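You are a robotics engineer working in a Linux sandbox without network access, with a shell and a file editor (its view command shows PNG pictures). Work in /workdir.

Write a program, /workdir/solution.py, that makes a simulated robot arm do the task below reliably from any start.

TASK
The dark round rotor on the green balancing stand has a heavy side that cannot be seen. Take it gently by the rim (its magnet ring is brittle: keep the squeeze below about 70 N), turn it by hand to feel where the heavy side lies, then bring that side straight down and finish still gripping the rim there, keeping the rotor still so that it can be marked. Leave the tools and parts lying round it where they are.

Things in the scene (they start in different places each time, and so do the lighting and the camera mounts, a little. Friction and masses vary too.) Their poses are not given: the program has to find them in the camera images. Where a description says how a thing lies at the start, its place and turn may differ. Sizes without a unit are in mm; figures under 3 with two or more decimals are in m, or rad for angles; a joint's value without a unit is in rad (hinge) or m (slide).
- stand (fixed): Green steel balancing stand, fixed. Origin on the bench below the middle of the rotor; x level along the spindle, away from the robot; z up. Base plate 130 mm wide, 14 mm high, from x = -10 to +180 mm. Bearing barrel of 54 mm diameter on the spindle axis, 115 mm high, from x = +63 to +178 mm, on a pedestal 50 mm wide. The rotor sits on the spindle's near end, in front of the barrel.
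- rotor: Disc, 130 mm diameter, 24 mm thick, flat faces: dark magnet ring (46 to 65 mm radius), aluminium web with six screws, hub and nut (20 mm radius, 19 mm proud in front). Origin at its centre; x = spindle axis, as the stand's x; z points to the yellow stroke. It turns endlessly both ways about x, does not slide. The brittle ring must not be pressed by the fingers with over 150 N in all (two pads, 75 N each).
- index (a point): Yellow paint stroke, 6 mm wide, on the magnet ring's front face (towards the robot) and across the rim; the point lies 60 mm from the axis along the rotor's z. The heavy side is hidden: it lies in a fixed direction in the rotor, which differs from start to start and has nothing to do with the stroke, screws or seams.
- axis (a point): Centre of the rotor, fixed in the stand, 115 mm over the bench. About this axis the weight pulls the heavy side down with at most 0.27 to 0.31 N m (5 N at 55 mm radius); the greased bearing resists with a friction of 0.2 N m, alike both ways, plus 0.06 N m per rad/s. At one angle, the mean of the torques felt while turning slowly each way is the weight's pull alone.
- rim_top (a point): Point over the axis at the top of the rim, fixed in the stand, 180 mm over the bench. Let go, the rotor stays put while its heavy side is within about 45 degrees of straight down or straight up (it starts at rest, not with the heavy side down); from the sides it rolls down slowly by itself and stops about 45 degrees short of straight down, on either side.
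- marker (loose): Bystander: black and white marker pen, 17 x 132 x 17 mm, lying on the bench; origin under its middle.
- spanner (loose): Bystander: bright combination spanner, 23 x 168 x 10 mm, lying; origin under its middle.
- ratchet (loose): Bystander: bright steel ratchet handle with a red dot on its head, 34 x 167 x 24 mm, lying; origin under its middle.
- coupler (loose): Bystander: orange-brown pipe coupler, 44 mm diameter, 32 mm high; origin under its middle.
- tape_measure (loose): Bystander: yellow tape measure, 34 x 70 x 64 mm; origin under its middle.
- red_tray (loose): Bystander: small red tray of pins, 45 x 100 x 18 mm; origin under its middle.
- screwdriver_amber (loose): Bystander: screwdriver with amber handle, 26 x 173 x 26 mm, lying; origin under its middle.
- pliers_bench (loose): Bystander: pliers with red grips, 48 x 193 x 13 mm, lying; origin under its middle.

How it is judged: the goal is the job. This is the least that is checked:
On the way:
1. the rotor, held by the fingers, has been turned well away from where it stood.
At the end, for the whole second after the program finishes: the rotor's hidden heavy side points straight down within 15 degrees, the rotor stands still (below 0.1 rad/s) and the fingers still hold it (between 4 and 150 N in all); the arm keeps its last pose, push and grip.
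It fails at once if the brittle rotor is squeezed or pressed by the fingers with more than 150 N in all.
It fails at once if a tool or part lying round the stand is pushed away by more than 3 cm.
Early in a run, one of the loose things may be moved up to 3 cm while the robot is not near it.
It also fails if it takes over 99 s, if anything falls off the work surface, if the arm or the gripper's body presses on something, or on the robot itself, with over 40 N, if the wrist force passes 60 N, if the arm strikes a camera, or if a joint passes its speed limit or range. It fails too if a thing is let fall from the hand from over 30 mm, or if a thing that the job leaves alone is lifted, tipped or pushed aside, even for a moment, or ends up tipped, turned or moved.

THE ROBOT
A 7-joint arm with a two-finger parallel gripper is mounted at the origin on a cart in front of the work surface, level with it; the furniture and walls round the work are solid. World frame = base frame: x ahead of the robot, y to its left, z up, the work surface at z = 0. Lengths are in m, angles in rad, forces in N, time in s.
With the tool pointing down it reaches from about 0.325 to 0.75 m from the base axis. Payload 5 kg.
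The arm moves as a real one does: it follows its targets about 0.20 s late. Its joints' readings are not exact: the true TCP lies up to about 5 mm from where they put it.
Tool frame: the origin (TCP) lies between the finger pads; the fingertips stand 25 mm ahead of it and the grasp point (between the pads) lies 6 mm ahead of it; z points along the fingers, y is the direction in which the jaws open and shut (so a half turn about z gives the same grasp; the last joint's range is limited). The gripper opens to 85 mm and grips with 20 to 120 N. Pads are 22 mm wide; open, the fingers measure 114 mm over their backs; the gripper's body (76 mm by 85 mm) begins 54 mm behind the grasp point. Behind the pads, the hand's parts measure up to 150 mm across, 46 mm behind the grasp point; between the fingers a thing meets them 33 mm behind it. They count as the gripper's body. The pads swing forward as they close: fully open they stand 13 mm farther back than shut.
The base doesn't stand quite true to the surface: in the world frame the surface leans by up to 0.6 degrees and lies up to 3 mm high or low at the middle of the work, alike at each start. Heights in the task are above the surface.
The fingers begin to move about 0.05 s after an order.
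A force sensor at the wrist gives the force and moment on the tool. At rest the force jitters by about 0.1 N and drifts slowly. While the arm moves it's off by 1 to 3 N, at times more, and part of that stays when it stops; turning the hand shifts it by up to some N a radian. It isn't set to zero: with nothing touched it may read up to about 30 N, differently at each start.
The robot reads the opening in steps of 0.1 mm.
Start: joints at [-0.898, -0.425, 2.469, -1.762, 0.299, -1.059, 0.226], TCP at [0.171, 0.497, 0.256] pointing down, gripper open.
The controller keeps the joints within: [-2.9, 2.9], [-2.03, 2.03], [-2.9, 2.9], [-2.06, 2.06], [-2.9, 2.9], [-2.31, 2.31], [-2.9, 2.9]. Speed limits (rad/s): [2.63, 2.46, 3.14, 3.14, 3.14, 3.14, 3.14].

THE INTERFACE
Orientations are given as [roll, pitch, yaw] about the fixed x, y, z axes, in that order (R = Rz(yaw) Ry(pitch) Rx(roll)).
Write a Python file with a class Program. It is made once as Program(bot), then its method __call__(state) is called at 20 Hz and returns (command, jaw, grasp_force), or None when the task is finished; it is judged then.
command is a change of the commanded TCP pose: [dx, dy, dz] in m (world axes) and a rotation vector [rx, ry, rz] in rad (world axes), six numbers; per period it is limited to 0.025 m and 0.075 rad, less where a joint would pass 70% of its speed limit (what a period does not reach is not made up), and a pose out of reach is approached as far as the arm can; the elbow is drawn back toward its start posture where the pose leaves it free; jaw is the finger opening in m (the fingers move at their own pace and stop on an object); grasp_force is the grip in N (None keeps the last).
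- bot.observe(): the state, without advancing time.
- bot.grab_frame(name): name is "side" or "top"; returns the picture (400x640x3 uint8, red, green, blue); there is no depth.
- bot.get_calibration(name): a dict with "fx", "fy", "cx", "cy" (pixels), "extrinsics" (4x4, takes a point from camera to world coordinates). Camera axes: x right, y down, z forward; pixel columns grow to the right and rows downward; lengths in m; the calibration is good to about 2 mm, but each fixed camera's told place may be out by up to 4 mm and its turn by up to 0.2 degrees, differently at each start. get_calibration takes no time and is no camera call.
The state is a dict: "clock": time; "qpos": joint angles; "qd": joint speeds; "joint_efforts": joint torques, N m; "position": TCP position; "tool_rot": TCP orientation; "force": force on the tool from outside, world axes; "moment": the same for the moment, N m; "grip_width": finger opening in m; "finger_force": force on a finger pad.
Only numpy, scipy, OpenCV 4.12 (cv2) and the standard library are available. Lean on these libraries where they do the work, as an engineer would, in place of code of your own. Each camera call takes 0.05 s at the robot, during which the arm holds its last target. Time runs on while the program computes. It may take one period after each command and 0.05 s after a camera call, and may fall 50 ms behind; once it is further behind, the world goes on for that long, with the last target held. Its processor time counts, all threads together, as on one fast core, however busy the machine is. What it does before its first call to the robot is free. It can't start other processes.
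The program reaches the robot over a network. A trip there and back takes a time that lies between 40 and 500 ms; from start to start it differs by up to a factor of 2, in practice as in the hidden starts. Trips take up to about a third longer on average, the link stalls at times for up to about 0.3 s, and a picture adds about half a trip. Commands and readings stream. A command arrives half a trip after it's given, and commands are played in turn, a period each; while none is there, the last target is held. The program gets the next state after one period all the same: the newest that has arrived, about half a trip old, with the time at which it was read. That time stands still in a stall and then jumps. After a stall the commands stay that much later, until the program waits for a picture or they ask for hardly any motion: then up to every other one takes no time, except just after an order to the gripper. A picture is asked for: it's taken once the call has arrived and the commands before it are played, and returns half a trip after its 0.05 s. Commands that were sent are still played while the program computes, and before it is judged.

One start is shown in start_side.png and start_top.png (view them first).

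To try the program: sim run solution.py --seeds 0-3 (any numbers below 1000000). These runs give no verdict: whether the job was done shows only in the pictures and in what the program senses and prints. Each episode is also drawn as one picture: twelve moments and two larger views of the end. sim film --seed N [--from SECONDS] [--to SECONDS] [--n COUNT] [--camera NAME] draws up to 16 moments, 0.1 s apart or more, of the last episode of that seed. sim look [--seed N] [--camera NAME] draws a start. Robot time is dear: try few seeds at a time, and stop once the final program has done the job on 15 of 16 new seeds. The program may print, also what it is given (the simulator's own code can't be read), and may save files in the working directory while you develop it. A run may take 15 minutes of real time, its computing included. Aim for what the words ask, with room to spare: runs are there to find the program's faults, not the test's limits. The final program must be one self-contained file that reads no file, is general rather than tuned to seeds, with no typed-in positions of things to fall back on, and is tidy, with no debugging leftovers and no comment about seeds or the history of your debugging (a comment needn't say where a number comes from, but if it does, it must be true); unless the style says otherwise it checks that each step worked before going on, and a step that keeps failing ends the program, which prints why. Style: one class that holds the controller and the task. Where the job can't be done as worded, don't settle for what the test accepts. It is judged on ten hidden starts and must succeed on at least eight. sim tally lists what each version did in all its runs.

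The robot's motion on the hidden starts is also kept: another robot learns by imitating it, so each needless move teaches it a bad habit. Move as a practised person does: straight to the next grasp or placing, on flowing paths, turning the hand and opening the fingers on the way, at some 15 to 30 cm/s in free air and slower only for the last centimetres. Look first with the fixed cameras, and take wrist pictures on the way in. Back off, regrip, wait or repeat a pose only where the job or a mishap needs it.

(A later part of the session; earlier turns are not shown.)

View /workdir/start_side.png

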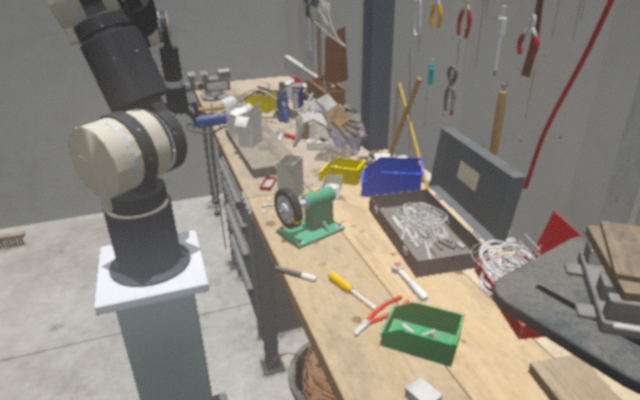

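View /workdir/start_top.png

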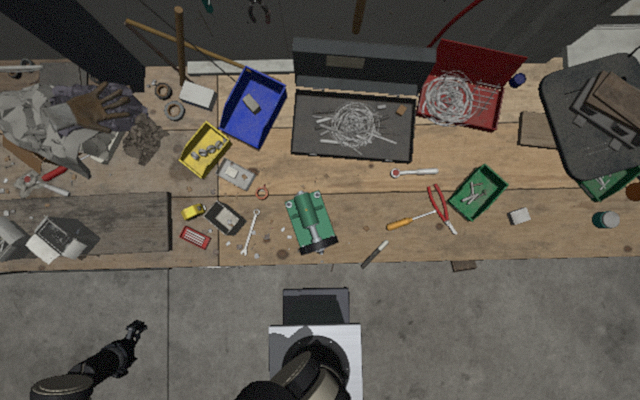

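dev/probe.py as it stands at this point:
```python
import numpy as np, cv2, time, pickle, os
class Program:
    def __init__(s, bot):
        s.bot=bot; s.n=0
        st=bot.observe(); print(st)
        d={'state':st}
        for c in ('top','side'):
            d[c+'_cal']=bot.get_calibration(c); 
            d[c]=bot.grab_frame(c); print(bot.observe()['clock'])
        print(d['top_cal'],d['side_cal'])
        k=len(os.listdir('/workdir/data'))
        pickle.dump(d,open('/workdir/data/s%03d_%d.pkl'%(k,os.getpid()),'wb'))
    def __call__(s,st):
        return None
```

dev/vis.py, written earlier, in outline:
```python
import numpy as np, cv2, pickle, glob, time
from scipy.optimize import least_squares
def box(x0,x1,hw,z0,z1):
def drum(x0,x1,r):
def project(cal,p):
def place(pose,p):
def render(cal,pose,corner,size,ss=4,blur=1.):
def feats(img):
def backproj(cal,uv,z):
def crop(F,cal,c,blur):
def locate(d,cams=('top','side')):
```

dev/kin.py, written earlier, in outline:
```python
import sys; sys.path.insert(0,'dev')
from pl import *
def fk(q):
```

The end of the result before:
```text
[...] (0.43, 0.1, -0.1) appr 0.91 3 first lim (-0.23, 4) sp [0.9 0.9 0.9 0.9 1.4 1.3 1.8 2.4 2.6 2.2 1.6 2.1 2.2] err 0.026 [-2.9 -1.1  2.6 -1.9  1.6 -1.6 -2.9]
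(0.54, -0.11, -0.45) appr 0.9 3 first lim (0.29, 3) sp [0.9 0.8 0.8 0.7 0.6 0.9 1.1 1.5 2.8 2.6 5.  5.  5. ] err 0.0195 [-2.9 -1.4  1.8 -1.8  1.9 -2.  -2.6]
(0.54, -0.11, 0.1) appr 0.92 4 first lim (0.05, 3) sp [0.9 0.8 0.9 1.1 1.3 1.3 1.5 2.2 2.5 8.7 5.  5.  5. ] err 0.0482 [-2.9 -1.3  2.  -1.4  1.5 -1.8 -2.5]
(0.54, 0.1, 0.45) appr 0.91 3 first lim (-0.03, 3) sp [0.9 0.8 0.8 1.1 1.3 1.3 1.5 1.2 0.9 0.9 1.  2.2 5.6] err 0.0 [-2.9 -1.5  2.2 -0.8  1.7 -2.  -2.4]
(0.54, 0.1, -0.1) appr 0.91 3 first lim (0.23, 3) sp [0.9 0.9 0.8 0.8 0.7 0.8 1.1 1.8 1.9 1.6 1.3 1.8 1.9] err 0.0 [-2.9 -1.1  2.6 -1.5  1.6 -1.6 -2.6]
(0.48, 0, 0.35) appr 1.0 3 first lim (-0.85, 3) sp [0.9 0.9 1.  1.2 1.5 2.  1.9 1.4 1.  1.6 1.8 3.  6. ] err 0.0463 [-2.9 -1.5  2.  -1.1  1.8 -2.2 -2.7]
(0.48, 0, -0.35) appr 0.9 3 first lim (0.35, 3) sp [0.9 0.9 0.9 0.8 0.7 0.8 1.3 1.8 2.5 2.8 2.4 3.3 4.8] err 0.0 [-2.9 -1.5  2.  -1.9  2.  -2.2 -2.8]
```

```bash
cd /workdir; sim run dev/probe.py --seeds 4-15 >/dev/null; python3 - <<'E'
import sys; sys.path.insert(0,'dev')
from vis import *
for f in sorted(glob.glob('data/s*.pkl')):
    d=pickle.load(open(f,'rb'))
    a=locate(d,('top',)); b=locate(d)
    print((b[0]*[1e3,1e3,57.3]).round(1),((a[0]-b[0])*[1e3,1e3,57.3]).round(1),round(b[1],2),round(np.degrees(np.arctan2(b[0][1],b[0][0]))))
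E
```

```text
[518.2 -33.5  -9.9] [-0.4  0.4  0.3] 0.93 -4
[534.4  80.4  21.2] [-2.2  3.  -0.9] 0.89 9
[437.   -5.3  -9.4] [ 1.7 -1.1  0.6] 0.97 -1
[ 440.6 -104.1  -19. ] [ 1.  -2.6  0.4] 0.97 -13
[509.8  67.5  -8.7] [ 0.1 -1.1 -0. ] 0.89 8
[538.9   1.8  -6.3] [-1.4 -1.6  0.4] 0.83 0
[572.1  73.6   5. ] [-0.3  0.7 -0.4] 0.83 7
[477.8 -12.7 -13.1] [ 1.4 -1.8  0.7] 0.93 -2
[518.7  84.3  13.9] [-1.2  1.8 -0.7] 0.88 9
[465.6 -51.6  21. ] [-0.5  1.4 -2.6] 0.97 -6
[454.   -4.2  11. ] [ 3.  -1.4 -0.1] 0.97 -1
[493.2 -59.5 -21.6] [-2.1 -0.8 -0.2] 0.91 -7
[470.   10.3 -15.6] [ 1.7 -0.6  0.3] 0.94 1
[562.6 -53.9  17. ] [ 0.6  1.2 -0.1] 0.91 -5
[568.2  58.1 -11.4] [ 1.  -0.4  0.1] 0.89 6
[551.1  50.5 -21.6] [-0.6  0.5  0.5] 0.88 5
```

```bash
cd /workdir; cat > dev/rng.py <<'E'
import sys; sys.path.insert(0,'dev')
from kin import *
from multiprocessing import Pool
import itertools
def at(c,yaw,th,r=.064,flip=0):
    R=Rot.from_euler('z',yaw)*Rot.from_euler('x',th); return c+R.apply([0,0,r]),R*Rot.from_euler('xyz',[np.pi,0,np.pi/2-flip*np.pi])
def run(A):
    x,y,yaw=A
    c=np.array([x,y,.115]); q=Q0.copy(); p0,R0,_,_=fk(q); R0=Rot.from_matrix(R0); a=-.85
    p1,R1=at(c,yaw,a,.13); rv=(R1*R0.inv()).as_rotvec(); ea=0
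    for u in np.linspace(0,1,50):
        r=np.hypot(*p0[:2])*(1-u)+u*np.hypot(*p1[:2]); az=np.arctan2(p0[1],p0[0])*(1-u)+u*np.arctan2(p1[1],p1[0])
        p=np.array([r*np.cos(az),r*np.sin(az),p0[2]*(1-u)+u*p1[2]])
        q=step(q,p,(Rot.from_rotvec(u*rv)*R0).as_matrix(),.01); ea=max(ea,np.linalg.norm(fk(q)[0]-p))
    p,R=at(c,yaw,a)
    for i in range(50): q=step(q,p,R.as_matrix(),.01)
    s='';qa=q
    for i,th in enumerate(np.arange(a,1.0,.0167)):
        p,R=at(c,yaw,th); qn=step(q,p,R.as_matrix(),.01); sp=abs(qn-q).max()/.0167; q=qn
        if i%3==0:
            lim=np.where(abs(q)>LIM-.003)[0]+1
            s+='X' if np.linalg.norm(fk(q)[0]-p)>3e-4 else '!' if sp>3.5 else '#' if len(lim)>1 else str(lim[0]) if len(lim) else '.'
            if i==48: s+='|'
    return '%.2f %5.2f %5.2f  %.3f %s %s'%(x,y,yaw,ea,s,qa.round(2))
with Pool(4) as P: print('\n'.join(P.map(run,list(itertools.product((.43,.47,.52,.58),(-.11,0,.09),(-.4,0,.4))))))
E
python3 dev/rng.py
```

```text
0.43 -0.11 -0.40  0.000 .........4!444444|444444.....11!XXXXXX [-2.03 -0.97  2.63 -1.8   0.02 -1.22 -0.55]
0.43 -0.11  0.00  0.010 XXXXXXXXXXXXXXXXX|XXX3333111111!XXXXXX [-1.98 -0.75  2.9  -2.06 -0.34 -1.09 -0.37]
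0.43 -0.11  0.40  0.133 XXXXXXXXXXXXXXXXX|XX333331111111XXXXXX [-1.91 -0.74  2.9  -2.06 -0.56 -1.02 -0.49]
0.43  0.00 -0.40  0.000 ............X!!!4|44!!!!!XXXXXXXXXXXXX [-1.93 -1.02  2.65 -1.6   0.11 -1.41 -0.48]
0.43  0.00  0.00  0.000 ...!XXXXXXXXXXXXX|XXXXXX33333311111111 [-1.67 -0.88  2.68 -1.99 -0.06 -1.09 -0.5 ]
0.43  0.00  0.40  0.063 XXXXXXXXXXXXXXXXX|XXX333333333#1111111 [-1.67 -0.75  2.9  -2.06 -0.39 -1.08 -0.4 ]
0.43  0.09 -0.40  0.000 ...............!!|!!!!!!XXXXXXXXXXXXXX [-1.88 -1.09  2.66 -1.38  0.17 -1.58 -0.41]
0.43  0.09  0.00  0.000 ..........XXXXXXX|XXXXXXXX#33333331111 [-1.63 -0.95  2.69 -1.75  0.   -1.28 -0.49]
0.43  0.09  0.40  0.000 XXXXXXXXXXXXXXXXX|XXX33333333333333#11 [-1.53 -0.75  2.9  -2.06 -0.3  -1.1  -0.35]
0.47 -0.11 -0.40  0.000 .................|.......111111!!XXXXX [-2.1  -1.03  2.62 -1.64  0.01 -1.29 -0.6 ]
0.47 -0.11  0.00  0.000 XXXXXXXXXXXXXXX33|3333333111111!XXXXXX [-2.02 -0.76  2.9  -2.06 -0.38 -1.07 -0.37]
0.47 -0.11  0.40  0.106 XXXXXXXXXXXXXXXX3|3333333111111!XXXXXX [-1.97 -0.75  2.9  -2.06 -0.62 -0.99 -0.49]
0.47  0.00 -0.40  0.000 .................|4!XXXXXXX3333111111! [-2.   -1.08  2.64 -1.45  0.09 -1.48 -0.52]
0.47  0.00  0.00  0.000 .........444XXX#3|33333333333311111111 [-1.75 -0.93  2.66 -1.87 -0.09 -1.13 -0.56]
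0.47  0.00  0.40  0.040 XXXXXXXXXXXXXXXXX|33333333333311111111 [-1.74 -0.75  2.9  -2.06 -0.46 -1.05 -0.42]
0.47  0.09 -0.40  0.000 .................|.4!!!!!!!XXXXXXXXXXX [-1.95 -1.16  2.65 -1.21  0.16 -1.66 -0.45]
0.47  0.09  0.00  0.000 .................|......33333333331111 [-1.71 -1.    2.67 -1.64 -0.02 -1.32 -0.55]
0.47  0.09  0.40  0.000 XXXXXXXXXXXXXXXX3|33333333333333333111 [-1.6  -0.76  2.9  -2.06 -0.36 -1.08 -0.37]
0.52 -0.11 -0.40  0.000 .................|......31111111!XXXXX [-2.18 -1.11  2.61 -1.43 -0.   -1.4  -0.65]
0.52 -0.11  0.00  0.000 .................|...333111111!XXXXXXX [-1.94 -0.94  2.62 -1.93 -0.21 -0.98 -0.66]
0.52 -0.11  0.40  0.070 XXXXXXXXXXXXX3333|33333311111!XXXXXXXX [-2.04 -0.75  2.9  -2.06 -0.69 -0.96 -0.49]
0.52  0.00 -0.40  0.000 .................|.......3333311111111 [-2.09 -1.17  2.63 -1.23  0.08 -1.59 -0.57]
0.52  0.00  0.00  0.000 .................|....3333333111111111 [-1.85 -1.    2.64 -1.71 -0.11 -1.19 -0.64]
0.52  0.00  0.40  0.010 XXXXXXXXXXXX33333|33333333333111111!XX [-1.82 -0.76  2.9  -2.06 -0.53 -1.02 -0.43]
0.52  0.09 -0.40  0.000 .................|.......3333333333111 [-2.05 -1.26  2.63 -0.96  0.14 -1.78 -0.49]
0.52  0.09  0.00  0.000 .................|....3333333333331111 [-1.8  -1.07  2.65 -1.47 -0.05 -1.38 -0.62]
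0.52  0.09  0.40  0.000 .................|.3333333333333331111 [-1.57 -0.9   2.67 -1.96 -0.27 -0.98 -0.6 ]
0.58 -0.11 -0.40  0.000 .................|......11111111!XXXXX [-2.29 -1.23  2.59 -1.13 -0.   -1.55 -0.71]
0.58 -0.11  0.00  0.000 .................|..333#11111!XXXXXXXX [-2.05 -1.03  2.6  -1.7  -0.21 -1.07 -0.76]
0.58 -0.11  0.40  0.035 XXXXXXXX333333333|333331111!XXXXXXXXXX [-2.1  -0.76  2.9  -2.06 -0.76 -0.92 -0.48]
0.58  0.00 -0.40  0.000 .................|.......3333311111111 [-2.22 -1.31  2.6  -0.88  0.08 -1.76 -0.63]
0.58  0.00  0.00  0.000 .................|...333333331111111!X [-1.96 -1.09  2.62 -1.48 -0.12 -1.28 -0.73]
0.58  0.00  0.40  0.000 ................3|33333333331111!XXXXX [-1.73 -0.92  2.62 -2.02 -0.39 -0.82 -0.66]
0.58  0.09 -0.40  0.043 .6666.....1XXXXXX|XXXXXXXXXXXXXXXXXXXX [-2.43 -1.71  2.02  0.15  0.78 -2.29 -0.44]
0.58  0.09  0.00  0.000 .................|....3333333333311111 [-1.92 -1.17  2.63 -1.23 -0.06 -1.48 -0.7 ]
0.58  0.09  0.40  0.000 .................|333333333333333111!! [-1.69 -0.97  2.65 -1.79 -0.29 -1.02 -0.71]
```

```bash
cd /workdir; cat > dev/a6.py <<'E'
import sys; sys.path.insert(0,'dev')
from kin import *
ps=[]
for f in ('data/e1_53.log','data/e1_44.log'):
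    pose,D=load(f); m=np.isin(D['tag'],['go','air','down']); q=D['qpos'][m]; qd=D['qd'][m]; t=D['clock'][m]
    a=[];n0=None
    for i in range(len(q)):
        J=fk(q[i])[2]; n=np.linalg.svd(J)[2][-1]; n=n*np.sign(n@n0 if n0 is not None else n[2]); n0=n
        a.append([n@qd[i],.2*n@(Q0-q[i])])
    ps+=[panel(t,np.clip(a,-.5,.5),'n.qd, .2 n.(Q0-q)'),panel(t,q,'q',H=350)]
    Rs=Rot.from_euler('z',pose[2]); 
    k=4+np.argmin([np.abs(D['position'][m][j:len(q)-20+j]-D['cp'][m][:len(q)-20]).mean() for j in range(4,15)]); print(k)
    ps.append(panel(t[k:],(D['position'][m][k:]-D['cp'][m][:-k])*1e3,'pos err',H=170))
save(ps)
E
python3 dev/a6.py
```

View /workdir/pics/plot.png

```text
7
9
```

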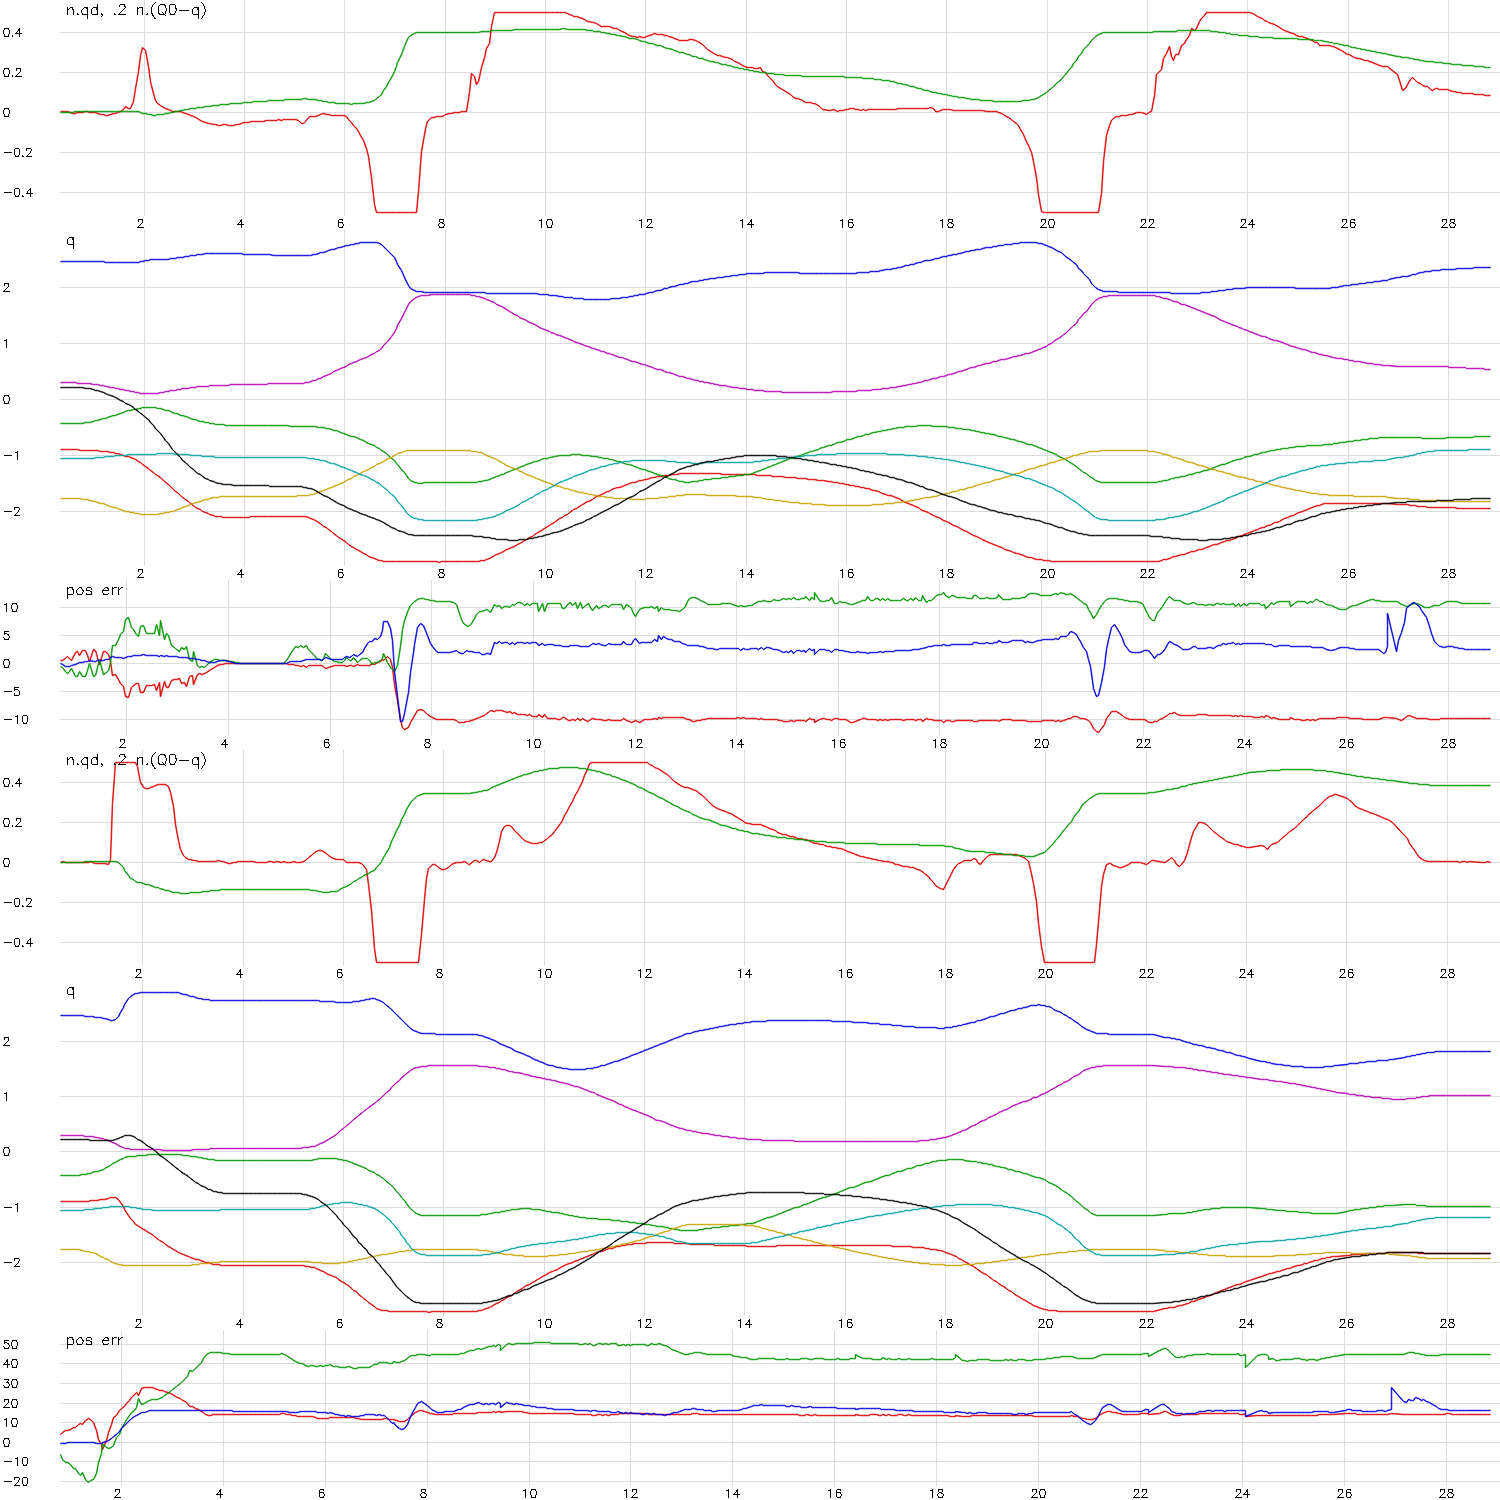

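```bash
cd /workdir; cat > dev/a6.py <<'E'
import sys; sys.path.insert(0,'dev')
from kin import *
X=[];Y=[];T=[];MG=[];QQ=[];NN=[]
for j,f in enumerate(('data/e1_53.log','data/e1_44.log')):
    pose,D=load(f); m=np.isin(D['tag'],['go','air','down']); q=D['qpos'][m]; qd=D['qd'][m]; t=D['clock'][m]; n0=None
    for i in range(len(q)):
        J=fk(q[i])[2]; n=np.linalg.svd(J)[2][-1]; n=n*np.sign(n@n0 if n0 is not None else n[2]); n0=n
        X.append(n*(Q0-q[i]));Y.append(n@qd[i]);T.append(t[i]+30*j);MG.append((LIM-abs(q[i])).min());QQ.append(q[i]);NN.append(n)
X,Y,T,MG,QQ,NN=map(np.array,(X,Y,T,MG,QQ,NN)); m=MG>.25
w=np.linalg.lstsq(X[m],Y[m],rcond=None)[0]; print(w,(X@w-Y)[m].std(),m.mean())
save([panel(T,np.c_[Y.clip(-.6,.8),(X@w).clip(-.6,.8)],'y fit',H=350),panel(T,MG,'margin'),panel(T,X,'X'),panel(T,NN,'n')])
E
python3 dev/a6.py
```

View /workdir/pics/plot.png

```text
[0.004 0.472 0.589 1.233 0.399 0.061 0.006] 0.019884395297555695 0.3607705779334501
```

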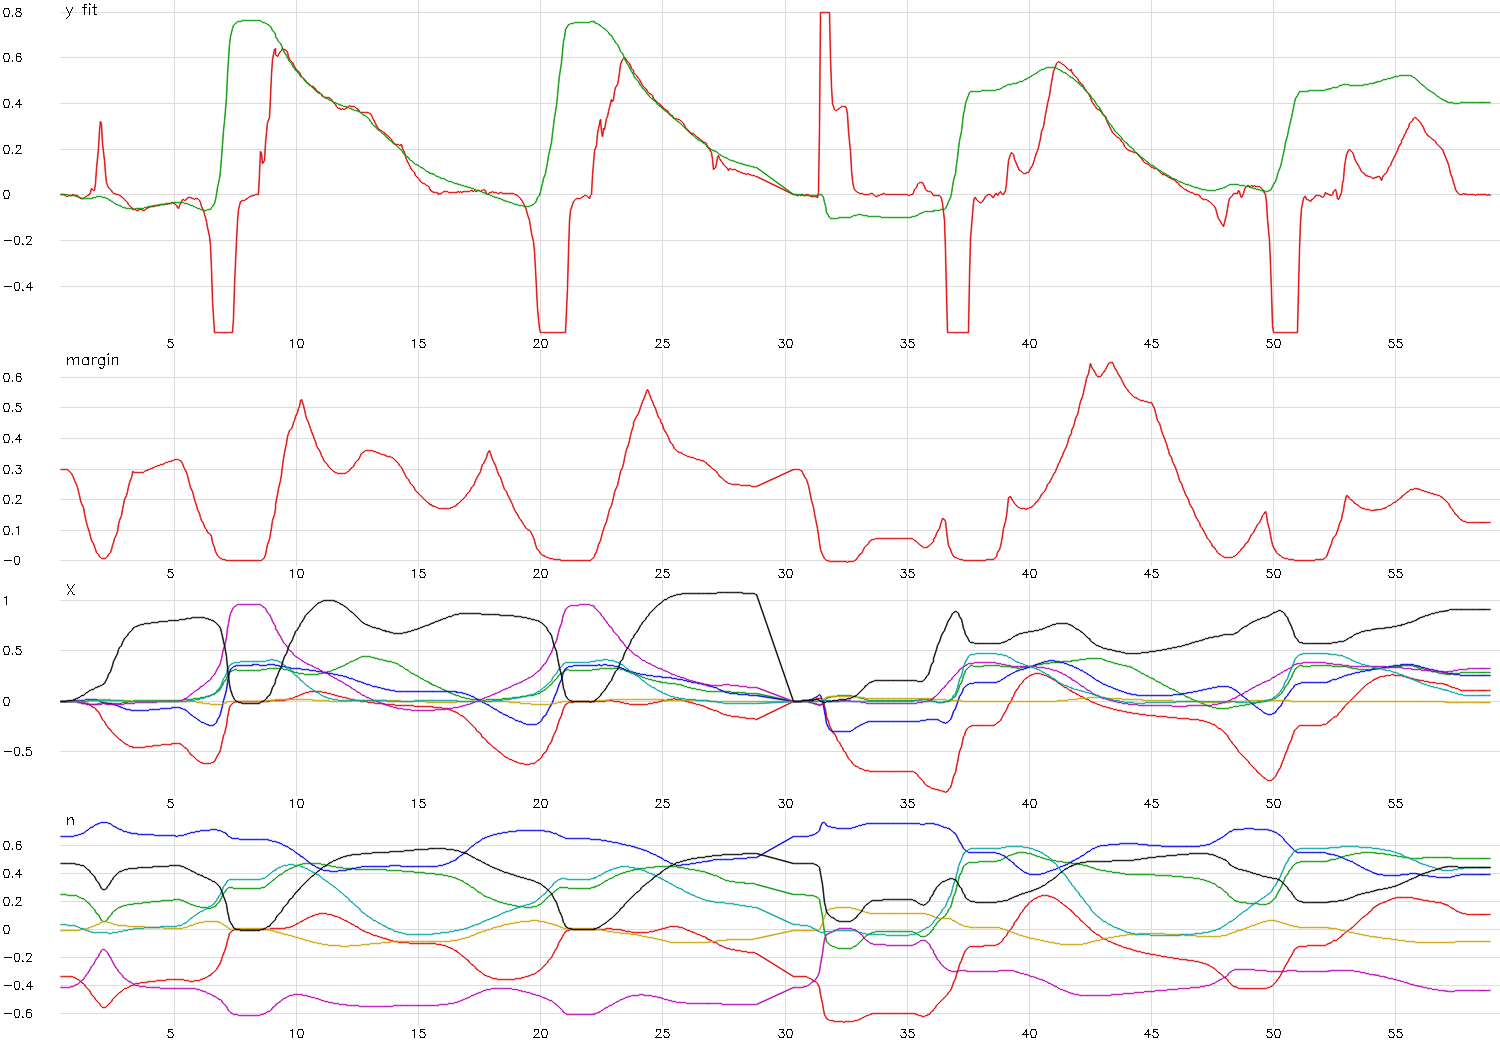

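```bash
cd /workdir; cat > dev/kin2.py <<'E'
import sys; sys.path.insert(0,'dev')
from kin import fk,LIM,Q0,load,Rot,np,cv2
def step(q,p,R,par=(.5,.1,.3,.15,1)):
    k,m0,m1,mw,pw=par
    pp,RR,J,_=fk(q); e=np.r_[p-pp,cv2.Rodrigues(R@RR.T)[0].ravel()]
    mg=LIM-abs(q); w=np.ones(7)
    for _ in range(3):
        Ji=(J*w).T@np.linalg.inv((J*w)@J.T+1e-6*np.eye(6)); dq=Ji@e
        w=np.minimum(w,np.where(dq*q>0,np.clip(mg/mw,0,1)**pw,1))
    Jp=np.linalg.pinv(J)
    dq=dq+(np.eye(7)-Jp@J)@((Q0-q)*[0,1,1,1,1,0,0])*k*.05*np.clip((mg.min()-m0)/(m1-m0),0,1)
    return np.clip(q+dq/max(1,abs(dq).max()/.11),-LIM,LIM)
if __name__=='__main__':
    from scipy.optimize import minimize
    DD=[load(f)[1] for f in ('data/e1_53.log','data/e1_44.log')]
    def cost(par,v=0):
        c=[]
        for D in DD:
            m=np.isin(D['tag'],['go','air']); R=Rot.from_euler('xyz',D['tool_rot'][m]).as_matrix(); P=D['position'][m]
            q=D['qpos'][0]; E=[]
            for i in range(len(P)): q=step(q,P[i],R[i],par); E.append(q-D['qpos'][i])
            c.append(np.abs(E).mean())
            if v: print(np.abs(E).mean(),np.abs(E).max())
        return sum(c)
    cost((.5,.1,.3,.15,1),1)
    r=minimize(cost,(.5,.1,.3,.15,1),method='Nelder-Mead',options=dict(maxfev=120)); print(r.x); cost(r.x,1)
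    print(min((np.linalg.norm(fk(np.array([0,0,a,-2.06,b,0,0]))[3][6]*0+fk(np.array([0,0,a,-2.06,b,0,0]))[0]-.3479*fk(np.array([0,0,a,-2.06,b,0,0]))[1][:,2]-[0,0,.3626]),a,b) for a in np.arange(0,3,.2) for b in np.arange(-1,2,.2)))
E
python3 dev/kin2.py
```

```text
0.01512663065956747 0.08226659462904062
0.011655222487294887 0.2540145867296921
[0.537 0.152 0.284 0.184 0.554]
0.011269378534525216 0.09644607202043431
0.005827848287600911 0.25499934347219755
(np.float64(0.3348442566302341), np.float64(0.0), np.float64(1.5999999999999996))
```

```bash
cd /workdir; cat > dev/rng.py <<'E'
import sys; sys.path.insert(0,'dev')
from kin2 import *
from multiprocessing import Pool
import itertools
PAR=(.537,.152,.284,.184,.554)
def at(c,yaw,th,r=.064,flip=0):
    R=Rot.from_euler('z',yaw)*Rot.from_euler('x',th); return c+R.apply([0,0,r]),R*Rot.from_euler('xyz',[np.pi,0,np.pi/2-flip*np.pi])
def appr(c,yaw,a):
    q=Q0.copy(); p0,R0,_,_=fk(q); R0=Rot.from_matrix(R0)
    p1,R1=at(c,yaw,a,.13); rv=(R1*R0.inv()).as_rotvec(); ea=0
    for u in np.linspace(0,1,50):
        r=np.hypot(*p0[:2])*(1-u)+u*np.hypot(*p1[:2]); az=np.arctan2(p0[1],p0[0])*(1-u)+u*np.arctan2(p1[1],p1[0])
        p=np.array([r*np.cos(az),r*np.sin(az),p0[2]*(1-u)+u*p1[2]])
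        q=step(q,p,(Rot.from_rotvec(u*rv)*R0).as_matrix(),PAR); ea=max(ea,np.linalg.norm(fk(q)[0]-p))
    for u in np.r_[np.linspace(0,1,15),np.ones(25)]:
        p,R=at(c,yaw,a,.13-.066*u); q=step(q,p,R.as_matrix(),PAR)
    return q,max(ea,np.linalg.norm(fk(q)[0]-p))
def sweep(q,c,yaw,a,b):
    s=''
    for i,th in enumerate(np.arange(a,b,.0167*np.sign(b-a))):
        p,R=at(c,yaw,th); qn=step(q,p,R.as_matrix(),PAR); sp=abs(qn-q).max()/.0167; q=qn
        if i%3==0:
            lim=np.where(abs(q)>LIM-.02)[0]+1
            s+='X' if np.linalg.norm(fk(q)[0]-p)>1e-3 else '!' if sp>3.5 else '#' if len(lim)>1 else str(lim[0]) if len(lim) else '.'
    return s,q
def run(A):
    x,y,yaw=A; c=np.array([x,y,.115]); out='%.2f %5.2f %5.2f '%A
    q,ea=appr(c,yaw,-.9); s,_=sweep(q,c,yaw,-.9,.9); out+=' %.3f %s|%s'%(ea,s[:18],s[18:])
    q,ea=appr(c,yaw,.7); s,_=sweep(q,c,yaw,.7,-.9); s=s[::-1]; out+='   %.3f %s|%s '%(ea,s[:18],s[18:])
    d=[np.linalg.norm(at(c,yaw,t,.412)[0]-[0,0,.3626]) for t in np.arange(-.9,.91,.3)]
    az=[np.arctan2(*at(c,yaw,t,.412)[0][1::-1]) for t in (.5,.7,.9)]
    return out+str(np.round(d,2))+str(np.round(az,2))
if __name__=='__main__':
  with Pool(4) as P: print('\n'.join(P.map(run,list(itertools.product((.435,.47,.52,.575),(-.1,0,.09),(-.38,0,.38))))))
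E
python3 dev/rng.py
```

```text
0.43 -0.10 -0.38  0.000 ..........4X444444|4444444.....X!!XXX   0.043 ..................|.............. [0.59 0.54 0.5  0.48 0.47 0.48 0.51][-0.66 -0.8  -0.9 ]
0.43 -0.10  0.00  0.005 444444444444444...|............1!!XXX   0.030 222...............|.............1 [0.49 0.46 0.46 0.48 0.51 0.56 0.61][-0.6  -0.7  -0.77]
0.43 -0.10  0.38  0.132 XXXXXXXXXXXXXXXXXX|XX33333XXX1111!XXX   0.034 XXXXXXXXXXXXXXX#77|7777777777777# [0.37 0.38 0.42 0.48 0.55 0.62 0.68][-0.51 -0.58 -0.62]
0.43  0.00 -0.38  0.000 .............4X!44|444!!!!4XXXXXXXXXX   0.101 2222222...........|......##XXXXXX [0.63 0.57 0.51 0.47 0.43 0.42 0.44][-0.47 -0.63 -0.76]
0.43  0.00  0.00  0.000 ....4X444444444444|4444............X1   0.037 ............444444|44444......... [0.54 0.5  0.47 0.47 0.47 0.5  0.54][-0.43 -0.55 -0.64]
0.43  0.00  0.38  0.073 XXXXXXXXXXXXXXXXXX|XXX333333333XX1111   0.007 XXXXXX#44444444444|44............ [0.44 0.42 0.43 0.47 0.51 0.57 0.63][-0.35 -0.43 -0.5 ]
0.43  0.09 -0.38  0.000 ...............4XX|XXXXXXXXXXXXXXXXXX   0.105 222...............|....6XXXXXXXXX [0.68 0.61 0.54 0.47 0.42 0.38 0.38][-0.25 -0.44 -0.59]
0.43  0.09  0.00  0.000 ...........4X!4444|444444444.........   0.036 ..................|..44444....... [0.6  0.55 0.51 0.47 0.46 0.47 0.49][-0.24 -0.38 -0.49]
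0.43  0.09  0.38  0.011 XXXXXXXXXXXXXXXXXX|XXX33333333333333X   0.000 ......444444444444|4X4..........3 [0.5  0.47 0.46 0.47 0.5  0.54 0.59][-0.18 -0.29 -0.36]
0.47 -0.10 -0.38  0.000 ..................|.......3!11111!XXX   0.036 ..................|.............. [0.62 0.58 0.54 0.51 0.5  0.51 0.53][-0.62 -0.75 -0.85]
0.47 -0.10  0.00  0.000 4X4444444444444...|.........1111!XXXX   0.035 ..................|.............1 [0.52 0.5  0.49 0.51 0.54 0.58 0.63][-0.56 -0.66 -0.73]
0.47 -0.10  0.38  0.107 XXXXXXXXXXXXXXXXX#|3333333XXX!11!XXXX   0.049 XXXXXXX44!4....777|777777777777.X [0.4  0.41 0.45 0.51 0.58 0.65 0.71][-0.48 -0.55 -0.6 ]
0.47  0.00 -0.38  0.000 ..................|4XXXXXXX##33#XXXXX   0.037 ..................|.............. [0.66 0.6  0.55 0.5  0.46 0.45 0.46][-0.43 -0.59 -0.71]
0.47  0.00  0.00  0.000 .........44!444444|4...........X11111   0.021 ..................|.............. [0.57 0.53 0.51 0.5  0.51 0.53 0.57][-0.4  -0.51 -0.6 ]
0.47  0.00  0.38  0.052 XXXXXXXXXXXXXXXXXX|#3333333333#XX!111   0.004 44444444444444X4..|.............. [0.46 0.45 0.46 0.5  0.55 0.6  0.66][-0.33 -0.41 -0.47]
0.47  0.09 -0.38  0.000 ..................|.4XX!XXXXXXXXXXXXX   0.080 ..................|........#XXXXX [0.71 0.64 0.57 0.51 0.45 0.41 0.41][-0.23 -0.4  -0.54]
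0.47  0.09  0.00  0.000 ..................|.......333333333XX   0.027 ..................|.............. [0.63 0.58 0.54 0.51 0.49 0.5  0.52][-0.22 -0.36 -0.46]
0.47  0.09  0.38  0.000 4XXXXXXXXXXXXXXX#3|3333333333333333#X   0.000 ......4444444444..|.............3 [0.52 0.5  0.49 0.51 0.54 0.58 0.63][-0.17 -0.27 -0.34]
0.52 -0.10 -0.38  0.000 ..................|.......1111111!!XX   0.019 ..................|.............. [0.67 0.62 0.58 0.55 0.54 0.54 0.57][-0.57 -0.69 -0.78]
0.52 -0.10  0.00  0.000 ..................|...333#111111!XXXX   0.047 ..................|............1X [0.57 0.54 0.54 0.55 0.58 0.62 0.67][-0.52 -0.61 -0.68]
0.52 -0.10  0.38  0.067 44444.............|...........1!XXXXX   0.076 2.................|...........1XX [0.45 0.46 0.5  0.55 0.62 0.69 0.75][-0.45 -0.51 -0.56]
0.52  0.00 -0.38  0.000 ..................|........3333XXXXXX   0.018 ..................|.............. [0.71 0.65 0.59 0.55 0.51 0.49 0.5 ][-0.39 -0.53 -0.64]
0.52  0.00  0.00  0.000 ..................|......33333XXXXX11   0.009 ..................|.............. [0.61 0.58 0.55 0.55 0.55 0.58 0.61][-0.36 -0.47 -0.56]
0.52  0.00  0.38  0.019 XXXXXXXXXXXXX33333|33333333333XXX111!   0.006 ..................|.............. [0.5  0.49 0.51 0.55 0.59 0.65 0.71][-0.3  -0.38 -0.44]
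0.52  0.09 -0.38  0.000 ..................|........33333333#X   0.024 ..................|.............. [0.75 0.69 0.62 0.55 0.5  0.46 0.45][-0.21 -0.36 -0.48]
0.52  0.09  0.00  0.000 ..................|.......33333333#XX   0.004 ..................|.............3 [0.66 0.62 0.58 0.55 0.54 0.55 0.57][-0.2  -0.33 -0.42]
0.52  0.09  0.38  0.000 ..................|..3333333333333#XX   0.011 ..................|.............. [0.56 0.54 0.54 0.55 0.58 0.63 0.67][-0.16 -0.25 -0.32]
0.57 -0.10 -0.38  0.000 ..................|.......X111111!XXX   0.024 ..................|.............. [0.72 0.68 0.64 0.61 0.59 0.59 0.61][-0.51 -0.63 -0.72]
0.57 -0.10  0.00  0.000 ..................|......X1111!XXXXXX   0.067 ..................|...........1XX [0.62 0.6  0.59 0.61 0.63 0.67 0.71][-0.48 -0.57 -0.63]
0.57 -0.10  0.38  0.036 44444.............|.......111!XXXXXXX   0.113 ..................|..........XXXX [0.5  0.51 0.55 0.61 0.67 0.74 0.8 ][-0.41 -0.48 -0.52]
0.57  0.00 -0.38  0.000 ..................|.......33333XXXXXX   0.011 ..................|.............. [0.76 0.7  0.65 0.6  0.56 0.54 0.55][-0.35 -0.48 -0.58]
0.57  0.00  0.00  0.000 ..................|......3333#XXXXX11   0.005 ..................|.............. [0.66 0.63 0.61 0.6  0.61 0.63 0.66][-0.33 -0.43 -0.51]
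0.57  0.00  0.38  0.000 ..................|3333333333#XXXXXXX   0.034 ..................|.............. [0.55 0.54 0.56 0.6  0.65 0.7  0.76][-0.28 -0.35 -0.41]
0.57  0.09 -0.38  0.096 .33333333333333333|3333333333333333#X   0.014 ..................|.............. [0.8  0.73 0.67 0.6  0.55 0.51 0.5 ][-0.18 -0.32 -0.43]
0.57  0.09  0.00  0.000 ..................|......333333333XXX   0.005 ..................|.............. [0.71 0.67 0.63 0.6  0.59 0.6  0.62][-0.18 -0.3  -0.38]
0.57  0.09  0.38  0.000 ..................|.....333333333#XXX   0.031 ..................|.............. [0.6  0.58 0.59 0.6  0.64 0.68 0.73][-0.14 -0.23 -0.29]
```

```bash
cd /workdir; cat > dev/plan.py <<'E'
import numpy as np, time, itertools
from scipy.spatial.transform import Rotation as Rot
np.set_printoptions(precision=2,suppress=True,linewidth=200)
DT=.05
SG=np.array((1,1,1,-1,1,-1,1)); OFF=np.array([[0,.1105,0],[0,0,.42118],[0,-.09566,0],[0,0,.34022],[0,-.0692,0],[0,0,.3479],[0,0,0]])
LIM=np.array([2.9,2.03,2.9,2.06,2.9,2.31,2.9]); Q0=np.array([-0.898,-0.425,2.469,-1.762,0.299,-1.059,0.226])
AX=np.array([[0,0,1],[0,1,0],[0,0,1],[0,-1,0],[0,0,1],[0,-1,0],[0,0,1.]])
def fk(q):
    n=len(q); T=Rot.from_rotvec((q[:,:,None]*AX).reshape(-1,3)).as_matrix().reshape(n,7,3,3)
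    for k in range(1,7): T[:,k]=T[:,k-1]@T[:,k]
    ax=np.einsum('nkij,kj->nki',T,AX); link=np.einsum('nkij,kj->nki',T,OFF)
    arm=np.cumsum(link[:,::-1],1)[:,::-1]
    return arm[:,0]+[0,0,.36264],T[:,6]*[-1,-1,1],np.concatenate([np.cross(ax,arm),ax],2).transpose(0,2,1)
def step(q,p,R):
    pp,RR,J=fk(q); e=np.c_[p-pp,Rot.from_matrix(R@RR.transpose(0,2,1)).as_rotvec()]
    mg=LIM-abs(q); pull=(Q0-q)*[0,1,1,1,1,0,0]*.53*DT*np.clip((mg.min(1,keepdims=True)-.15)/.13,0,1)
    e=e-(J@pull[...,None])[...,0]; w=np.ones_like(q)
    for _ in range(3):
        Jt=(J*w[:,None]).transpose(0,2,1); dq=(Jt@np.linalg.solve(J@Jt+1e-6*np.eye(6),e[...,None]))[...,0]
        w=np.minimum(w,np.where(dq*q>0,np.clip(mg/.18,0,1)**.55,1))
    dq=dq+pull
    return np.clip(q+dq/np.maximum(1,abs(dq).max(1,keepdims=True)/.1),-LIM,LIM),abs(dq).max(1)/DT
def at(c,yaw,th,r=.064):
    R=Rot.from_euler('z',yaw)*Rot.from_rotvec(np.outer(th,[1,0,0])); return c+R.apply([0,0,r]),R*Rot.from_euler('xyz',[np.pi,0,np.pi/2])
def ease(u): u=np.clip(u,0,1); return u**3*(10-15*u+6*u*u)
def ease3(u): u=np.clip(u,0,1); return u*u*(3-2*u)
def run(A,T1=3.,bulge=.04,lift=.03,mmin=.02):
    x,y,yaw=A; c=np.array([x,y,.115])
    a=np.r_[np.arange(.8,-.11,-.1),np.arange(-.9,.11,.1)]; sg=np.r_[-np.ones(10),np.ones(11)]
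    q=np.tile(Q0,(len(a),1)); p0,R0,_=fk(q); R0=Rot.from_matrix(R0)
    pg,R1=at(c,yaw,a); p1,_=at(c,yaw,a,.14); p1[:,2]=np.maximum(p1[:,2],.25); rv=(R1*R0.inv()).as_rotvec(); va=np.zeros(len(a))
    pol=lambda p:np.c_[np.hypot(p[:,0],p[:,1]),np.arctan2(p[:,1],p[:,0]),p[:,2]]
    for t in np.arange(0,T1+2.5,DT):
        u=ease3(t/T1); P=pol(p0)*(1-u)+u*pol(p1)+4*u*(1-u)*np.array([bulge,0,lift])
        p=np.c_[P[:,0]*np.cos(P[:,1]),P[:,0]*np.sin(P[:,1]),P[:,2]]+(pg-p1)*ease3((t-T1+.4)/1.2)
        q,v=step(q,p,(Rot.from_rotvec(u*rv)*R0).as_matrix()); va=np.maximum(va,v)
    ok=va<1.6; L=np.zeros(len(a)); lim=np.zeros(len(a))
    for s in np.arange(.0167,1.8,.0167):
        p,R=at(c,yaw,a+sg*s); q,v=step(q,p,R.as_matrix()); ok&=(v<1.0)&(abs(a+sg*s)<.91)&((LIM-abs(q)).min(1)>mmin)
        L[ok]=s
    i=L[:10].argmax(); j=10+L[10:].argmax()
    return L.max(),'%.2f %5.2f %5.2f  neg %4.1f L %.2f va %.1f   pos %4.1f L %.2f va %.1f'%(*A,a[i],L[i],va[i],a[j],L[j],va[j])+str(va[:10].clip(0,9).round(1))
if __name__=='__main__':
  from multiprocessing import Pool
  t=time.time(); run((.5,0,0)); print(time.time()-t)
  with Pool(4) as P: print('\n'.join(r[1] for r in P.map(run,list(itertools.product((.435,.47,.52,.575),(-.1,0,.09),(-.38,0,.38))))))
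E
OMP_NUM_THREADS=1 python3 dev/plan.py
```

```text
0.5220346450805664
0.43 -0.10 -0.38  neg  0.5 L 0.12 va 1.4   pos -0.9 L 0.48 va 0.7[9.  9.  1.7 1.4 1.2 4.  5.8 4.9 7.7 9. ]
0.43 -0.10  0.00  neg  0.6 L 0.73 va 1.6   pos -0.9 L 0.00 va 14.2[9.  9.  1.6 1.4 1.3 1.1 1.  9.  5.  6. ]
0.43 -0.10  0.38  neg  0.5 L 0.43 va 1.5   pos  0.1 L 0.28 va 1.1[9.  9.  1.7 1.5 1.4 1.3 1.2 1.1 2.9 5.6]
0.43  0.00 -0.38  neg  0.8 L 0.00 va 15.6   pos -0.9 L 0.62 va 0.7[9.  9.  7.7 5.3 4.2 5.  4.7 5.3 5.8 9. ]
0.43  0.00  0.00  neg  0.6 L 0.28 va 1.6   pos -0.9 L 0.15 va 0.6[1.9 1.7 1.6 1.4 1.2 1.  2.2 2.6 4.4 5.5]
0.43  0.00  0.38  neg  0.6 L 0.43 va 1.5   pos -0.9 L 0.00 va 16.9[1.7 1.6 1.5 1.4 1.3 1.2 1.1 2.1 3.5 5.6]
0.43  0.09 -0.38  neg  0.8 L 0.00 va 22.4   pos -0.9 L 0.73 va 0.7[9.  9.  9.  7.5 6.4 6.  6.2 5.6 7.  2.9]
0.43  0.09  0.00  neg  0.6 L 0.15 va 1.6   pos -0.9 L 0.52 va 0.6[2.5 1.9 1.6 1.3 1.1 1.7 2.9 3.2 4.3 5.8]
0.43  0.09  0.38  neg  0.7 L 0.52 va 1.6   pos -0.9 L 0.00 va 6.1[1.7 1.6 1.5 1.3 1.2 1.1 1.  2.5 3.4 4.5]
0.47 -0.10 -0.38  neg  0.6 L 1.50 va 1.5   pos -0.9 L 1.22 va 0.7[9.  9.  1.5 1.3 1.1 0.9 0.8 0.7 0.7 0.7]
0.47 -0.10  0.00  neg  0.5 L 1.40 va 1.4   pos -0.0 L 0.33 va 0.8[9.  9.  1.7 1.4 1.2 1.1 1.  0.9 0.8 5.3]
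0.47 -0.10  0.38  neg  0.5 L 0.58 va 1.4   pos -0.0 L 0.35 va 1.0[9.  9.  9.  1.4 1.4 1.3 1.2 1.1 1.  3.1]
0.47  0.00 -0.38  neg -0.1 L 0.80 va 0.6   pos -0.9 L 0.85 va 0.7[9.  7.3 3.4 1.5 3.2 4.1 4.1 5.7 0.6 0.6]
0.47  0.00  0.00  neg  0.6 L 1.50 va 1.5   pos -0.9 L 0.42 va 0.6[1.8 1.6 1.5 1.3 1.2 1.  0.9 0.8 0.7 8.2]
0.47  0.00  0.38  neg  0.7 L 0.77 va 1.6   pos  0.1 L 0.45 va 1.0[1.9 1.6 1.5 1.4 1.3 1.2 1.1 1.  0.9 3.7]
0.47  0.09 -0.38  neg  0.0 L 0.90 va 0.5   pos -0.9 L 0.92 va 0.8[9.  9.  9.  6.5 4.6 4.7 6.2 4.  0.5 0.5]
0.47  0.09  0.00  neg  0.6 L 1.50 va 1.4   pos -0.9 L 1.20 va 0.6[1.8 1.6 1.4 1.2 1.  0.9 0.8 0.7 0.6 0.6]
0.47  0.09  0.38  neg  0.6 L 0.65 va 1.4   pos -0.0 L 0.37 va 0.8[1.6 1.5 1.4 1.3 1.2 1.1 1.  0.9 0.8 4.5]
0.52 -0.10 -0.38  neg  0.6 L 1.50 va 1.5   pos -0.9 L 1.24 va 0.8[9.  9.  1.5 1.2 1.1 0.9 0.8 0.8 0.8 0.7]
0.52 -0.10  0.00  neg  0.5 L 1.40 va 1.5   pos -0.9 L 1.02 va 0.7[9.  9.  9.  1.5 1.2 1.1 1.  0.9 0.9 0.8]
0.52 -0.10  0.38  neg  0.4 L 0.67 va 1.3   pos -0.2 L 0.43 va 0.9[9.  9.  9.  1.7 1.3 1.3 1.2 1.1 1.  1. ]
0.52  0.00 -0.38  neg  0.6 L 1.50 va 1.4   pos -0.9 L 1.24 va 0.9[2.  1.7 1.4 1.1 0.9 0.8 0.7 0.7 0.7 0.7]
0.52  0.00  0.00  neg  0.7 L 1.60 va 1.5   pos -0.9 L 1.15 va 0.7[1.6 1.5 1.4 1.2 1.1 1.  0.9 0.8 0.8 0.7]
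0.52  0.00  0.38  neg  0.7 L 1.60 va 1.5   pos -0.0 L 0.52 va 0.9[9.  1.5 1.4 1.3 1.3 1.2 1.1 1.  0.9 0.9]
0.52  0.09 -0.38  neg  0.6 L 1.50 va 1.4   pos -0.8 L 1.17 va 0.9[9.  4.4 1.4 1.1 0.8 0.7 0.6 0.6 0.6 0.6]
0.52  0.09  0.00  neg  0.7 L 1.60 va 1.5   pos -0.9 L 1.22 va 0.8[1.6 1.5 1.3 1.2 1.  0.9 0.8 0.7 0.7 0.6]
0.52  0.09  0.38  neg  0.8 L 1.70 va 1.5   pos -0.9 L 0.95 va 0.6[1.5 1.4 1.3 1.3 1.2 1.1 1.  0.9 0.8 0.8]
0.57 -0.10 -0.38  neg  0.5 L 1.40 va 1.2   pos -0.9 L 1.20 va 1.0[9.  9.  1.8 1.2 1.1 1.  0.9 0.8 0.8 0.8]
0.57 -0.10  0.00  neg  0.5 L 1.40 va 1.4   pos -0.9 L 1.17 va 0.7[9.  9.  9.  1.4 1.2 1.1 1.  0.9 0.9 0.8]
0.57 -0.10  0.38  neg  0.3 L 0.85 va 1.2   pos -0.2 L 0.47 va 0.9[9.  9.  9.  9.  1.7 1.2 1.2 1.1 1.  1. ]
0.57  0.00 -0.38  neg  0.7 L 1.60 va 1.4   pos -0.8 L 1.14 va 1.0[1.6 1.4 1.2 1.1 0.9 0.8 0.8 0.7 0.7 0.7]
0.57  0.00  0.00  neg  0.6 L 1.50 va 1.3   pos -0.9 L 1.17 va 0.8[9.  1.8 1.3 1.2 1.1 1.  0.9 0.8 0.8 0.7]
0.57  0.00  0.38  neg  0.5 L 1.40 va 1.3   pos -0.9 L 0.82 va 0.7[9.  9.  2.1 1.3 1.2 1.1 1.1 1.  0.9 0.9]
0.57  0.09 -0.38  neg  0.6 L 1.50 va 1.2   pos -0.6 L 0.95 va 0.8[1.7 1.4 1.2 1.  0.8 0.7 0.7 0.7 0.7 0.7]
0.57  0.09  0.00  neg  0.8 L 1.70 va 1.5   pos -0.9 L 1.19 va 0.9[1.5 1.3 1.2 1.1 1.  0.9 0.8 0.7 0.7 0.7]
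0.57  0.09  0.38  neg  0.7 L 1.60 va 1.4   pos -0.9 L 1.12 va 0.7[2.5 1.4 1.3 1.2 1.1 1.1 1.  0.9 0.9 0.8]
```

```bash
cd /workdir; cat > dev/p2.py <<'E'
import sys; sys.path.insert(0,'dev')
from plan import *
from multiprocessing import Pool
def f(A): return [run(A,**k)[0] for k in (dict(),dict(mmin=.005),dict(mmin=-1),dict(mmin=-1,T1=3.5),dict(mmin=-1,bulge=.1),dict(mmin=-1,bulge=0,lift=0),dict(mmin=-1,lift=.1))]
G=list(itertools.product((.435,.455,.48),(-.1,0,.09),(-.38,-.15,.15,.38)))
with Pool(4) as P:
    for a,r in zip(G,P.map(f,G)): print(a,np.array(r))
E
OMP_NUM_THREADS=1 python3 dev/p2.py
```

```text
(0.435, -0.1, -0.38) [0.48 0.52 0.53 1.5  1.5  0.53 0.53]
(0.435, -0.1, -0.15) [1.5  1.5  1.5  1.5  1.5  0.25 1.7 ]
(0.435, -0.1, 0.15) [0.67 0.7  0.73 1.5  0.73 0.9  0.73]
(0.435, -0.1, 0.38) [0.43 0.45 0.57 0.7  0.57 0.9  0.7 ]
(0.435, 0, -0.38) [0.62 0.63 0.65 0.65 0.65 0.65 0.65]
(0.435, 0, -0.15) [0.4  0.42 0.45 1.2  1.7  0.45 0.45]
(0.435, 0, 0.15) [0.37 0.38 0.42 1.7  0.57 1.   0.32]
(0.435, 0, 0.38) [0.43 0.45 0.47 0.8  0.6  0.37 0.47]
(0.435, 0.09, -0.38) [0.73 0.77 0.78 0.78 0.78 0.78 0.78]
(0.435, 0.09, -0.15) [0.65 0.67 0.7  0.7  0.7  0.7  0.7 ]
(0.435, 0.09, 0.15) [0.3  0.33 0.37 0.58 0.57 1.   1.7 ]
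(0.435, 0.09, 0.38) [0.52 0.55 0.57 0.68 1.   0.9  0.47]
(0.455, -0.1, -0.38) [1.5 1.5 1.5 1.5 1.5 1.1 1.6]
(0.455, -0.1, -0.15) [1.5 1.5 1.5 1.5 1.4 1.4 1.4]
(0.455, -0.1, 0.15) [0.55 0.58 1.4  1.5  1.4  1.4  1.4 ]
(0.455, -0.1, 0.38) [0.52 0.53 0.55 0.85 0.55 0.55 0.55]
(0.455, 0, -0.38) [0.73 0.77 0.78 0.78 0.78 0.78 0.78]
(0.455, 0, -0.15) [0.53 0.58 0.62 1.6  1.7  0.62 1.6 ]
(0.455, 0, 0.15) [0.48 0.52 0.8  1.7  1.6  0.8  0.8 ]
(0.455, 0, 0.38) [0.67 0.7  0.8  1.7  1.7  0.9  0.8 ]
(0.455, 0.09, -0.38) [0.84 0.85 0.89 0.89 0.8  0.89 0.89]
(0.455, 0.09, -0.15) [0.8  0.82 0.85 0.85 0.85 0.85 0.85]
(0.455, 0.09, 0.15) [0.62 1.6  1.6  1.7  1.7  1.4  1.5 ]
(0.455, 0.09, 0.38) [0.63 0.67 0.8  1.7  1.7  0.8  0.8 ]
(0.48, -0.1, -0.38) [1.5 1.5 1.5 1.5 1.5 1.3 1.7]
(0.48, -0.1, -0.15) [1.5 1.5 1.5 1.5 1.5 1.4 1.5]
(0.48, -0.1, 0.15) [0.75 0.82 1.4  1.4  1.4  1.4  1.4 ]
(0.48, -0.1, 0.38) [0.63 0.67 0.68 0.68 0.68 0.68 0.68]
(0.48, 0, -0.38) [0.97 1.4  1.69 1.69 1.7  1.69 1.69]
(0.48, 0, -0.15) [1.5  1.5  1.62 1.62 1.62 1.62 1.7 ]
(0.48, 0, 0.15) [1.6 1.6 1.6 1.7 1.7 1.4 1.6]
(0.48, 0, 0.38) [0.84 0.89 1.6  1.7  0.9  0.9  1.6 ]
(0.48, 0.09, -0.38) [1.   1.02 1.04 1.04 1.   1.04 1.04]
(0.48, 0.09, -0.15) [1.5  1.5  1.77 1.77 1.77 1.77 1.77]
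(0.48, 0.09, 0.15) [1.6  1.6  1.77 1.77 1.77 1.77 1.77]
(0.48, 0.09, 0.38) [0.75 0.97 1.6  1.7  1.6  1.5  1.7 ]
```

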